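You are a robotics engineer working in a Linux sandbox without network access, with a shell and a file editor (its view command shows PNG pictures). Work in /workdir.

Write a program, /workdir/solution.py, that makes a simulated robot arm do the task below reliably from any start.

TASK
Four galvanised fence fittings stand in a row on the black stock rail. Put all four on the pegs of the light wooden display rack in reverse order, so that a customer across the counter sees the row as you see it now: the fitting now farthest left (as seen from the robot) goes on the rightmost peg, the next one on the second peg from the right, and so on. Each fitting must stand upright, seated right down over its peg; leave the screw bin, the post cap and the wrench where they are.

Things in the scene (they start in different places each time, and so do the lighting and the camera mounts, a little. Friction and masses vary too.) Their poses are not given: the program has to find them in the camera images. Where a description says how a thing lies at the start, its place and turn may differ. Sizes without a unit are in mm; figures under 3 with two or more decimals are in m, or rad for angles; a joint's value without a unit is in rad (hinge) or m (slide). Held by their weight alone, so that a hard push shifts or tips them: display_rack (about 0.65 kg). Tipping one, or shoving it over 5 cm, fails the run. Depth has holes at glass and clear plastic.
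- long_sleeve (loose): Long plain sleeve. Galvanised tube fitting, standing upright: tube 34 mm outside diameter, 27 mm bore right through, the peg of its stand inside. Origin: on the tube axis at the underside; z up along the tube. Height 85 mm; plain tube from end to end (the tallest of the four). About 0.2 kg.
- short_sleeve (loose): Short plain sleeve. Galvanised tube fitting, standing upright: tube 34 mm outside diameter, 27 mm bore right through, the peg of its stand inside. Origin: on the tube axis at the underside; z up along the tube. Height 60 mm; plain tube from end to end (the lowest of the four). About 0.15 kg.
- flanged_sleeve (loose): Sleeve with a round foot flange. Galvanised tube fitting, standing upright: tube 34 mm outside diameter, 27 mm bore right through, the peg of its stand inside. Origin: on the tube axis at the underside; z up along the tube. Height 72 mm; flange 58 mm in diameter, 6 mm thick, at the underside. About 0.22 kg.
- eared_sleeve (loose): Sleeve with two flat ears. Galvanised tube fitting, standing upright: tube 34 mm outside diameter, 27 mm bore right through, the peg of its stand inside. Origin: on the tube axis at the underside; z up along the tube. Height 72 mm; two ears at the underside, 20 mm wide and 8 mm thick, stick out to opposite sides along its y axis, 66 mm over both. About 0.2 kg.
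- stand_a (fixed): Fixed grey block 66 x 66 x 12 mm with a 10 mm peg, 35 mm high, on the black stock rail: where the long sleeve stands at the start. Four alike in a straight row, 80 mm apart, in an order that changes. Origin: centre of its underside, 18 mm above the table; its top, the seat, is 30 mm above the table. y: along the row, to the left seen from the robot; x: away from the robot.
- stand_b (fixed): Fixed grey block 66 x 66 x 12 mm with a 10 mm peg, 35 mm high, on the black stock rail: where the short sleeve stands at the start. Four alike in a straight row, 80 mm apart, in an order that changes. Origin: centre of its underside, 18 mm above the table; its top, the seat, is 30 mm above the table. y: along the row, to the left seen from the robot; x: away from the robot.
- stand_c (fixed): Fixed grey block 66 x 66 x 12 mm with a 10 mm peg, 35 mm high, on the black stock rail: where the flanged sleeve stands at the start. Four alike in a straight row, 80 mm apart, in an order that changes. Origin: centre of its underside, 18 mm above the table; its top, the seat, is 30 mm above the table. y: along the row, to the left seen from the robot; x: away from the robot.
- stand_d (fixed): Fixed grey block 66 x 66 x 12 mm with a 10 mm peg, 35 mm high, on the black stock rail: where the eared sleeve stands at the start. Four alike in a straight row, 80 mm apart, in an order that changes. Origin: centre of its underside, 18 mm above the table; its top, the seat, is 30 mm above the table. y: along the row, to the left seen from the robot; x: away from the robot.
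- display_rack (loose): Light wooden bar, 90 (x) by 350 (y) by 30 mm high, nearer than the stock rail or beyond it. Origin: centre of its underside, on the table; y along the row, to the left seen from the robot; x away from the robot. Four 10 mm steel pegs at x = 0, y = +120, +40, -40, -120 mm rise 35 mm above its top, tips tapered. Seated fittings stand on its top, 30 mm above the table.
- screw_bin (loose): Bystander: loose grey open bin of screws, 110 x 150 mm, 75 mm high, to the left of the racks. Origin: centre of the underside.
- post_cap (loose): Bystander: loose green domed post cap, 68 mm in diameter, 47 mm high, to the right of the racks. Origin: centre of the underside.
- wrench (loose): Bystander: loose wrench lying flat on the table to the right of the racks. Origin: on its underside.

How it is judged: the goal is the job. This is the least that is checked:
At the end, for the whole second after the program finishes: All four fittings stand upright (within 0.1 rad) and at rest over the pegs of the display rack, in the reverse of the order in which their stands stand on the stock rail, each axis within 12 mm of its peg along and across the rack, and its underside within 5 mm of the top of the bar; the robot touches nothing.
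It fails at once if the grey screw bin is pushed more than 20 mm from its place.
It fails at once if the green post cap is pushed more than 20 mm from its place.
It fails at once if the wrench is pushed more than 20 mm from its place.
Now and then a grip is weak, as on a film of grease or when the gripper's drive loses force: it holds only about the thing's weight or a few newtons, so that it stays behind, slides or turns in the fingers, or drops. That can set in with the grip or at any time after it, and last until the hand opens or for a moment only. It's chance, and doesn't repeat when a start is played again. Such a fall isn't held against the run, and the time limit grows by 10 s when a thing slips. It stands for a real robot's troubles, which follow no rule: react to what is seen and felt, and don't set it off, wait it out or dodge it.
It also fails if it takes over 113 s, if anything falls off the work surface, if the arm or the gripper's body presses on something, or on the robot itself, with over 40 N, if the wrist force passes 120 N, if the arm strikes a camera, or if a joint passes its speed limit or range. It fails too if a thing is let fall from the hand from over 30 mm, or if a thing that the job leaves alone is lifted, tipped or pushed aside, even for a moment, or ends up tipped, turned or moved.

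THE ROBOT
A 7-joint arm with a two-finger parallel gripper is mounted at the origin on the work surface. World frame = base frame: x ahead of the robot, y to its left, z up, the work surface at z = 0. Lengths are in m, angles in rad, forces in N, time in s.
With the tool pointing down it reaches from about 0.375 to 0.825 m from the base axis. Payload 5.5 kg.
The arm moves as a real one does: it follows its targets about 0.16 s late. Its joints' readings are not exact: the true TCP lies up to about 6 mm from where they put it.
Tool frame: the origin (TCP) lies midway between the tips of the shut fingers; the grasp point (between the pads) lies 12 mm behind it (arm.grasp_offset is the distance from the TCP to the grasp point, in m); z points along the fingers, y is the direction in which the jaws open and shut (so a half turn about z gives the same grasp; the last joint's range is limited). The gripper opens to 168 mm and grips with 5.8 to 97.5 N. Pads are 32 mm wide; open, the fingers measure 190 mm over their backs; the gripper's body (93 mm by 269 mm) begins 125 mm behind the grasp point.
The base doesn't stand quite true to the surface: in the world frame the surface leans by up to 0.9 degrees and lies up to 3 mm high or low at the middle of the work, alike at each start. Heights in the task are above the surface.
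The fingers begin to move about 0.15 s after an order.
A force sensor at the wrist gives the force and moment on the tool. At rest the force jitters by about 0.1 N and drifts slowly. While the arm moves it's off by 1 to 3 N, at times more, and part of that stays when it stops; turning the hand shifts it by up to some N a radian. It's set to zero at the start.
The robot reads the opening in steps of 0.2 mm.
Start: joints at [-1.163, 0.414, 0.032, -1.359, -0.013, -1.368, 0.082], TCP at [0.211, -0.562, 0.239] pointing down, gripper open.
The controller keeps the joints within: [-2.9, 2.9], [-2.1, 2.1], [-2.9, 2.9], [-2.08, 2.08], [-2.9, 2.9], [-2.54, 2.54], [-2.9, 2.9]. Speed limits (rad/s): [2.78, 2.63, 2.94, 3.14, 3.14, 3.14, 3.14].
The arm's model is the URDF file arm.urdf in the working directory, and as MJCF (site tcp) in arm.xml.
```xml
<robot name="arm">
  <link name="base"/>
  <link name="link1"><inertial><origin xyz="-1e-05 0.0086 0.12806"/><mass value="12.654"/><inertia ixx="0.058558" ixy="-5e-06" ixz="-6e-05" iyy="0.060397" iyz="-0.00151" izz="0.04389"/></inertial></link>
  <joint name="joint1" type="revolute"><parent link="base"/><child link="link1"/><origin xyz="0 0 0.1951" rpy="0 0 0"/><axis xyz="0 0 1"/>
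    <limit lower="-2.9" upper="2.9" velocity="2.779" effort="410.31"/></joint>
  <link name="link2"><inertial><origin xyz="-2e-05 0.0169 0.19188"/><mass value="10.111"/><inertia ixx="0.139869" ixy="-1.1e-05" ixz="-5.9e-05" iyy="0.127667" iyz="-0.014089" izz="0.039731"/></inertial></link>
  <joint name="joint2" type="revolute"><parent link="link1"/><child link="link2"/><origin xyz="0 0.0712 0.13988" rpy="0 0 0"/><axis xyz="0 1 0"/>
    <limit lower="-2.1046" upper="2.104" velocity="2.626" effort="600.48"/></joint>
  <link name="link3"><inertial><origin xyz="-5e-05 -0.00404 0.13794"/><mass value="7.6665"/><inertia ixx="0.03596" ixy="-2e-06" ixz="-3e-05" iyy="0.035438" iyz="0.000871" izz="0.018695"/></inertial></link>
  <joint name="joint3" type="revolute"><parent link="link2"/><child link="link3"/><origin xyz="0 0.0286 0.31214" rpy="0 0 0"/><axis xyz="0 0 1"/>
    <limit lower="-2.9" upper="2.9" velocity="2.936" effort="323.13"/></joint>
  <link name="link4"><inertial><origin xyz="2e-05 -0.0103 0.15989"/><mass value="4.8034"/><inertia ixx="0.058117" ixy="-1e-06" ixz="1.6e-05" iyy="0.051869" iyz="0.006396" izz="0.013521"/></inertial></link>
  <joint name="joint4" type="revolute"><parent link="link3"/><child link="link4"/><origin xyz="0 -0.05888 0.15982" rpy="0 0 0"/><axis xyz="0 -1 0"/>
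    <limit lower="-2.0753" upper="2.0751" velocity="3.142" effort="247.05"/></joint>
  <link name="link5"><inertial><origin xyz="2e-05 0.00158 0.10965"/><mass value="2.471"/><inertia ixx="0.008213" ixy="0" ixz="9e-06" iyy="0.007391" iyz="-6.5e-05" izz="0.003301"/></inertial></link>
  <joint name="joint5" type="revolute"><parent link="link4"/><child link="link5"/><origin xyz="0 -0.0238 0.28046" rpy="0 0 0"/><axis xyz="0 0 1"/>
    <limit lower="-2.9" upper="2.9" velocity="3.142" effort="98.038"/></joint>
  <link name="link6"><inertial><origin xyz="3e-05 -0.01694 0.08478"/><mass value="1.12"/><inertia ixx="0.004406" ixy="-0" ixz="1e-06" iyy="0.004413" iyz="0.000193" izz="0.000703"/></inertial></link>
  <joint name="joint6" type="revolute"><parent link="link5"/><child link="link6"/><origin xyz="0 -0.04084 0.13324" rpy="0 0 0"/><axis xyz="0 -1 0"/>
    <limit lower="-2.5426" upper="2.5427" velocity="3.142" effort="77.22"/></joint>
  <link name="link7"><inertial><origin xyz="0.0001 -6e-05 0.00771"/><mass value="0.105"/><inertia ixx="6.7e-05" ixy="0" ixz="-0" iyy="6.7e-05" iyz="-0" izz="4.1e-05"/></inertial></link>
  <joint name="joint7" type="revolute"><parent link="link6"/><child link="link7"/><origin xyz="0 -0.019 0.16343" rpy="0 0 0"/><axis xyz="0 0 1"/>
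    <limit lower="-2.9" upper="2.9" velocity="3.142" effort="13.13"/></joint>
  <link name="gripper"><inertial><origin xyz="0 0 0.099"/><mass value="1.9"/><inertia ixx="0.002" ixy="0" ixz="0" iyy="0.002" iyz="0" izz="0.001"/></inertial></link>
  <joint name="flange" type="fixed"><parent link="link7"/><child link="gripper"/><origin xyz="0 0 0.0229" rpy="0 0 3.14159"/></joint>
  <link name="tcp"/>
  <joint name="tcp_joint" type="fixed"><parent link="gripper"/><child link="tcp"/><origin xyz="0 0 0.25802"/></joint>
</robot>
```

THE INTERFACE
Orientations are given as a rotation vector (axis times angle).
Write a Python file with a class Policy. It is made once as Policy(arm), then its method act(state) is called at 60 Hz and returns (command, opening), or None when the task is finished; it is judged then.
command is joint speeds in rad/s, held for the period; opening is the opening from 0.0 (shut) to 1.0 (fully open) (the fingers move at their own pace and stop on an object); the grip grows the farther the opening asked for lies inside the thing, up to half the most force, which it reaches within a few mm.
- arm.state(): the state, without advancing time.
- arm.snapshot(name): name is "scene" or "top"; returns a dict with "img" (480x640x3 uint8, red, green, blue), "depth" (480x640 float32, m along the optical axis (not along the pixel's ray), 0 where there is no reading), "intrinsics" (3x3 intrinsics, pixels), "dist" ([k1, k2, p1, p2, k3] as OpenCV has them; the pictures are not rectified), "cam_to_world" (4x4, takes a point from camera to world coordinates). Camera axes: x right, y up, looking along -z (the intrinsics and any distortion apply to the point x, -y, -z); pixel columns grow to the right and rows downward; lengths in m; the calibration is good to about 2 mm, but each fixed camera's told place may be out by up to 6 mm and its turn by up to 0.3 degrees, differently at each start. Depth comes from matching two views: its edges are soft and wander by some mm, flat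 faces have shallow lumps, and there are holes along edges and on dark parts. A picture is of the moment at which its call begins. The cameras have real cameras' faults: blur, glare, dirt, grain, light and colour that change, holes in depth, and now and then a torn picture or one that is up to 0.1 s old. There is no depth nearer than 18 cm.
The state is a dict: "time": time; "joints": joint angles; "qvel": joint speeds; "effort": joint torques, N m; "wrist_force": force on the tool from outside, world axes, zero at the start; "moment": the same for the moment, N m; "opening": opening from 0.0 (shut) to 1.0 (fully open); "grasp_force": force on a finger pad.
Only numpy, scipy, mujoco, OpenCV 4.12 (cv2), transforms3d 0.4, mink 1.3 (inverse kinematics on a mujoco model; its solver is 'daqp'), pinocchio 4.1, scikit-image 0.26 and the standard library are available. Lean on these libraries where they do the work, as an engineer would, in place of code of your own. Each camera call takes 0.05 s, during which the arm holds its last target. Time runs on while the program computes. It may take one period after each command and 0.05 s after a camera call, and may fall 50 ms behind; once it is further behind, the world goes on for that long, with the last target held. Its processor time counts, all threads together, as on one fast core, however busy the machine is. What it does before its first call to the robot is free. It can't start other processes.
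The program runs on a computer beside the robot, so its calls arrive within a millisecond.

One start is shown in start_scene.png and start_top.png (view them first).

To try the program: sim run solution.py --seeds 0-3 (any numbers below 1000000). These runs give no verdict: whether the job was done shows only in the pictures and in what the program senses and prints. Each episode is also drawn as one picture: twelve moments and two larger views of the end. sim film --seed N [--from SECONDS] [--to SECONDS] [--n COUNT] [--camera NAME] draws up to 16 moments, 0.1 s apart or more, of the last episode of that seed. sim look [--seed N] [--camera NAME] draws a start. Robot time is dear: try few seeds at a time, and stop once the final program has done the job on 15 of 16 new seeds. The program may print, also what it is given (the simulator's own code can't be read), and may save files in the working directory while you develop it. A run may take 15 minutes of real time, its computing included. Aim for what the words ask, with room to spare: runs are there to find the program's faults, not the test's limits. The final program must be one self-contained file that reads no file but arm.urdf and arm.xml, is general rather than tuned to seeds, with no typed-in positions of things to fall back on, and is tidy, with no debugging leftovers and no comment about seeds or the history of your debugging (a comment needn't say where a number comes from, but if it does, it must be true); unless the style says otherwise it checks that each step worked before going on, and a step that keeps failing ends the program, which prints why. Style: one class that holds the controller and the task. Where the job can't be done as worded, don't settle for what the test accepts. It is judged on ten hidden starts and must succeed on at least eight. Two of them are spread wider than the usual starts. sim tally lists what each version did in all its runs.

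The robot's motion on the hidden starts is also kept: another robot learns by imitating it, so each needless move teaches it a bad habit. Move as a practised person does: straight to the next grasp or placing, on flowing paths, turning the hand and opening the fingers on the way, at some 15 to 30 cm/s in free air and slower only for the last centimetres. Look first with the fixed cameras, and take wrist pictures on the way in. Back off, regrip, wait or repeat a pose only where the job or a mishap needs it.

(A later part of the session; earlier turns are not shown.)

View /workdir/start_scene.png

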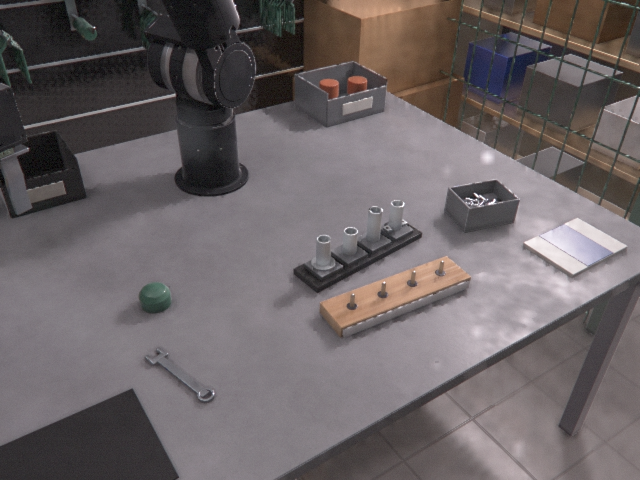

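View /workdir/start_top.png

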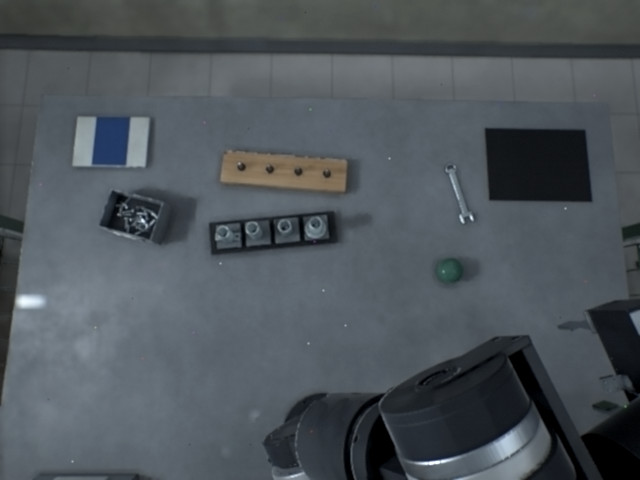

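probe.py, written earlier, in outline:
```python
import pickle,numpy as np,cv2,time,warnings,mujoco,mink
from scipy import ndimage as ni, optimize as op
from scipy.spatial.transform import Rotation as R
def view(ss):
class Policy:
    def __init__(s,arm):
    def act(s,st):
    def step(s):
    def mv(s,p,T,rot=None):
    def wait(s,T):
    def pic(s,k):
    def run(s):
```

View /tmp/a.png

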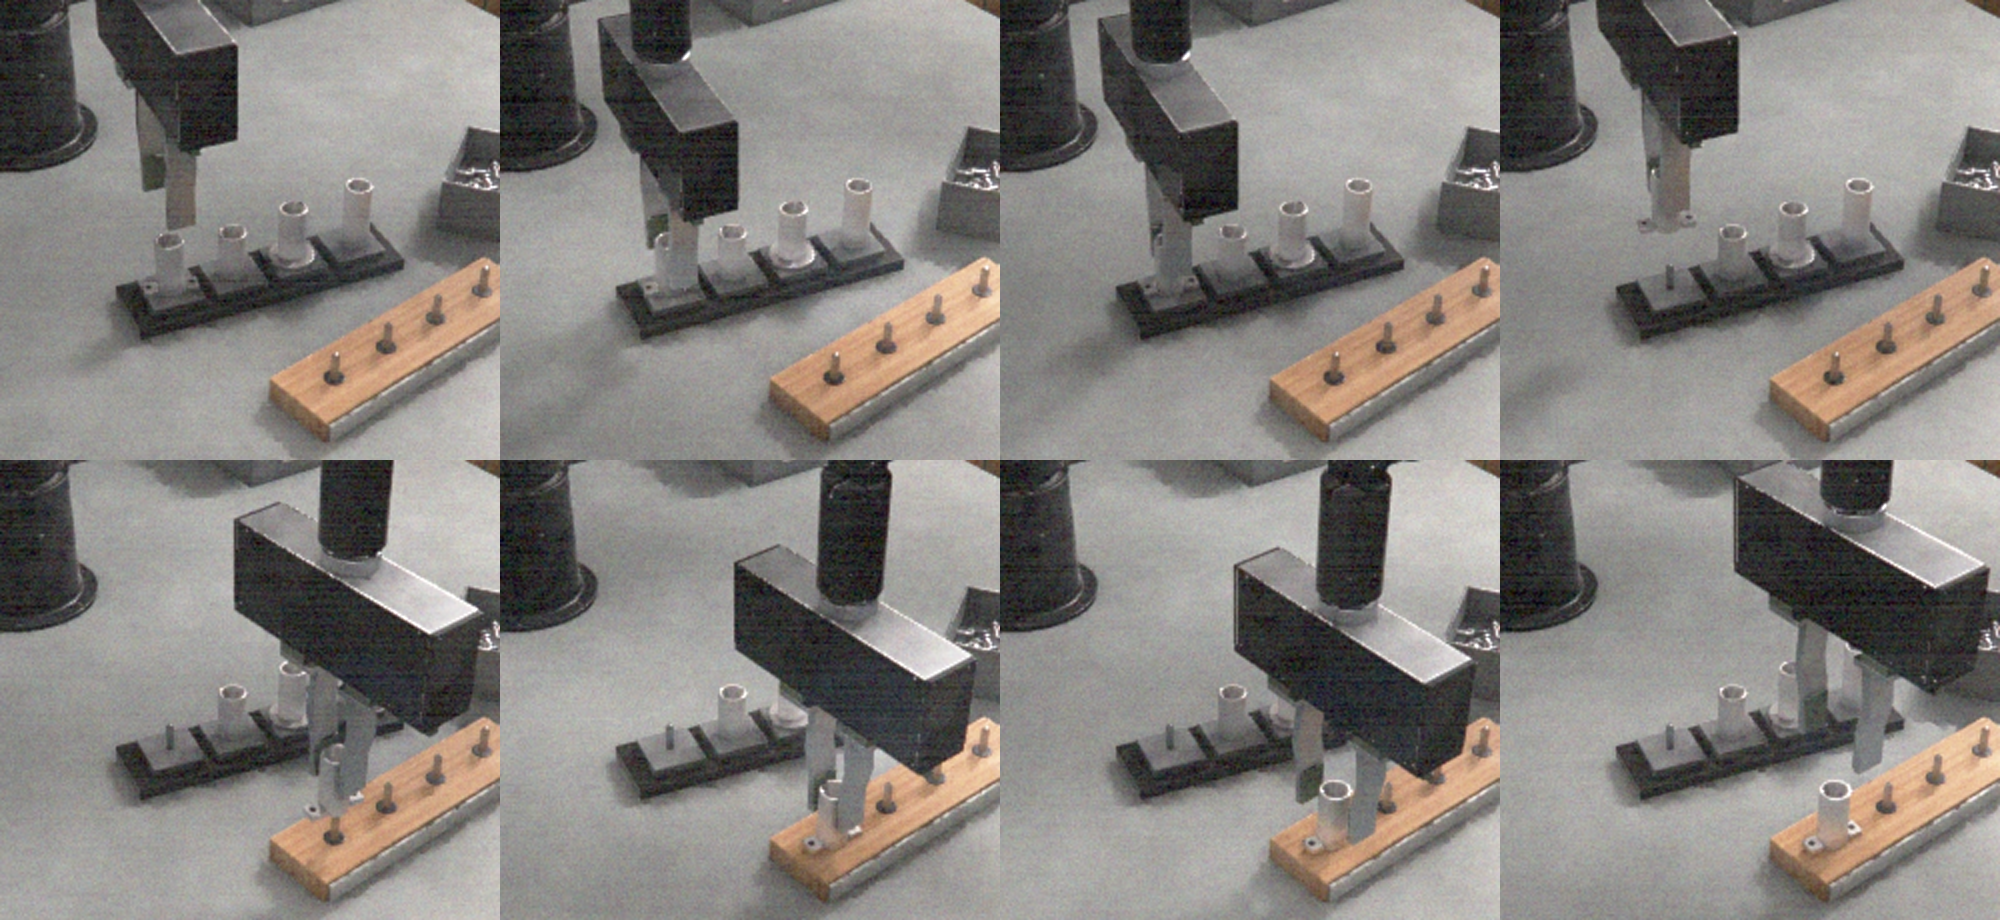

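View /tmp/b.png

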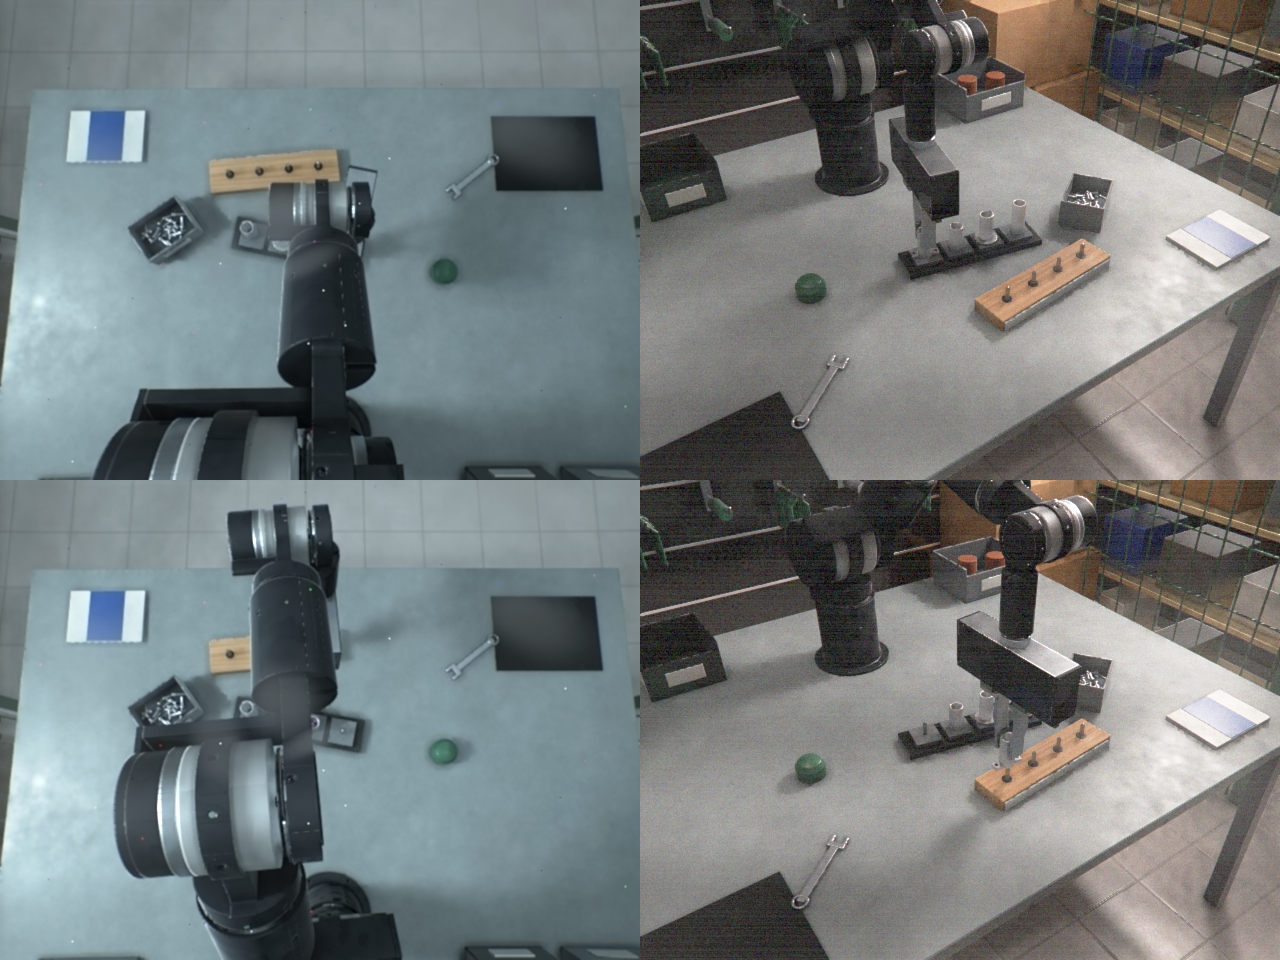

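```bash
cd /workdir; cat > pl2.py <<'E'
import pickle,numpy as np,cv2,mujoco,mink
from probe import view
np.set_printoptions(precision=2,suppress=True,linewidth=200)
L,P=pickle.load(open('data/probe.pkl','rb'))
i0=[i for i,l in enumerate(L) if l['tag']=='lift'][0]
for i in range(i0,i0+62,2):
    l=L[i];print('%.2f'%l['time'],((l['qt']-L[i-1]['qt'])*60)[[1,3,5]],l['qvel'][[1,3,5]],((l['qt']-l['joints'])*1000)[[1,3,5]],l['p']*1000)
c=mink.Configuration(mujoco.MjModel.from_xml_path('arm.xml'))
rows=[]
for k in ('open','closed','over','up'):
    p=P[k];c.update(p['state']['joints']);T=c.get_transform_frame_to_world('tcp','site').as_matrix()
    X,h=view(p['scene']);q=(X.reshape(-1,3)-T[:3,3])@T[:3,:3]*1000
    q=q[(abs(q[:,0])<80)&(abs(q[:,1])<170)&(q[:,2]>-300)&(q[:,2]<25)]
    row=[]
    for a,b,sel in((1,2,q),(0,2,q),(1,0,q[(q[:,2]<-160)&(q[:,2]>-235)]),(1,0,q[(q[:,2]>-70)])):
        im=np.full((480,480,3),255,np.uint8);oy=240 if b==0 else 430
        for g in range(-300,301,50):
            cv2.line(im,(int(240+g*1.4),0),(int(240+g*1.4),480),(220,220,220));cv2.line(im,(0,int(oy+g*1.4)),(480,int(oy+g*1.4)),(220,220,220))
        im[np.clip(oy+sel[:,b]*1.4,0,479).astype(int),np.clip(240+sel[:,a]*1.4,0,479).astype(int)]=(0,0,160);row.append(im)
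    rows.append(np.hstack(row))
    s=q[(q[:,2]<-160)&(q[:,2]>-235)]
    print(k,'side',np.percentile(s[abs(s[:,1])<110][:,0],[10,50,90]),'end',np.percentile(s[abs(s[:,0])<30][:,1],[10,50,90]),'top',np.percentile(q[(abs(q[:,0])<30)&(abs(q[:,1])>60)&(abs(q[:,1])<115)&(q[:,2]<-200)][:,2],[10,50,90]),len(s))
cv2.imwrite('/tmp/a.png',np.vstack(rows))
E
python pl2.py
```

View /tmp/a.png

```text
5.60 [-0.01  0.01 -0.02] [-0. -0. -0.] [ 0.68 -0.3  -0.65] [472.69 -37.51  68.53]
5.78 [-0.05  0.03 -0.08] [-0. -0.  0.] [-0.66  0.59 -2.89] [472.69 -37.51  68.53]
5.82 [-0.09  0.06 -0.14] [ 0.  0. -0.] [-3.22  2.31 -7.17] [472.69 -37.51  68.53]
5.85 [-0.12  0.08 -0.2 ] [ 0. -0.  0.] [ -6.87   4.81 -13.31] [472.69 -37.5   68.53]
5.88 [-0.14  0.1  -0.25] [-0. -0. -0.] [-11.46   8.02 -21.11] [472.68 -37.51  68.53]
5.92 [-0.17  0.12 -0.29] [-0.    0.   -0.02] [-16.84  11.9  -30.32] [472.66 -37.51  68.54]
5.95 [-0.19  0.14 -0.33] [-0.02  0.   -0.13] [-22.62  16.44 -38.61] [471.71 -37.51  68.65]
5.98 [-0.2   0.16 -0.36] [-0.05  0.03 -0.21] [-28.02  21.02 -44.54] [469.83 -37.54  69.35]
6.02 [-0.21  0.17 -0.38] [-0.09  0.07 -0.24] [-32.54  24.99 -49.53] [468.28 -37.55  71.  ]
6.05 [-0.22  0.18 -0.4 ] [-0.13  0.11 -0.27] [-35.88  28.04 -54.25] [467.63 -37.56  73.75]
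6.08 [-0.22  0.19 -0.41] [-0.18  0.14 -0.29] [-37.97  30.2  -58.57] [467.82 -37.56  77.56]
6.12 [-0.22  0.2  -0.42] [-0.21  0.17 -0.32] [-38.88  31.65 -62.24] [468.56 -37.55  82.25]
6.15 [-0.21  0.21 -0.42] [-0.22  0.18 -0.34] [-38.87  32.74 -65.3 ] [469.54 -37.54  87.52]
6.18 [-0.21  0.21 -0.42] [-0.23  0.19 -0.36] [-38.24  33.68 -67.57] [470.41 -37.53  93.09]
6.22 [-0.2   0.21 -0.41] [-0.23  0.19 -0.38] [-37.16  34.5  -68.82] [471.04 -37.53  98.8 ]
6.25 [-0.18  0.21 -0.39] [-0.23  0.19 -0.4 ] [-35.74  35.08 -69.03] [471.41 -37.52 104.55]
6.28 [-0.17  0.2  -0.37] [-0.22  0.2  -0.4 ] [-34.02  35.29 -68.24] [471.64 -37.52 110.29]
6.32 [-0.15  0.19 -0.34] [-0.21  0.2  -0.4 ] [-32.01  35.   -66.49] [471.8  -37.52 115.99]
6.35 [-0.14  0.17 -0.31] [-0.21  0.2  -0.39] [-29.71  34.12 -63.77] [471.95 -37.52 121.61]
6.38 [-0.12  0.15 -0.27] [-0.19  0.2  -0.38] [-27.1   32.59 -60.08] [472.09 -37.52 127.09]
6.42 [-0.09  0.13 -0.22] [-0.18  0.2  -0.36] [-24.2   30.39 -55.42] [472.25 -37.52 132.38]
6.45 [-0.07  0.1  -0.17] [-0.17  0.19 -0.34] [-21.    27.49 -49.79] [472.41 -37.52 137.39]
6.48 [-0.05  0.07 -0.11] [-0.15  0.18 -0.31] [-17.51  23.9  -43.17] [472.57 -37.52 142.05]
6.52 [-0.02  0.03 -0.05] [-0.13  0.16 -0.28] [-13.71  19.6  -35.56] [472.73 -37.51 146.29]
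6.55 [ 0.  0. -0.] [-0.11  0.14 -0.25] [ -9.75  14.76 -27.1 ] [472.84 -37.51 150.02]
6.58 [ 0.  0. -0.] [-0.09  0.12 -0.2 ] [ -6.37  10.47 -19.73] [472.95 -37.51 153.17]
6.62 [ 0.  0. -0.] [-0.06  0.09 -0.15] [ -3.76   7.05 -14.03] [473.07 -37.51 155.65]
6.65 [ 0.  0. -0.] [-0.04  0.06 -0.1 ] [-1.93  4.58 -9.88] [473.14 -37.51 157.41]
6.68 [ 0.  0. -0.] [-0.02  0.04 -0.07] [-0.82  2.97 -6.96] [473.06 -37.51 158.52]
6.72 [ 0.  0. -0.] [-0.01  0.02 -0.05] [-0.29  2.04 -4.89] [472.83 -37.51 159.11]
6.75 [ 0.  0. -0.] [ 0.    0.01 -0.04] [-0.19  1.57 -3.42] [472.5  -37.49 159.33]
open side [26.94 30.89 32.79] end [-133.49   -3.33  120.51] top [-267.84 -265.15 -226.41] 1174
closed side [27.43 29.63 31.45] end [-133.23  -99.2    96.09] top [-268.72 -265.79 -222.14] 1580
over side [28.85 31.31 33.72] end [-133.95  -34.47  115.82] top [-266.7  -262.75 -231.76] 3908
up side [29.76 32.39 34.84] end [-134.18 -131.28  118.5 ] top [-265.77 -263.18 -246.37] 3356
```

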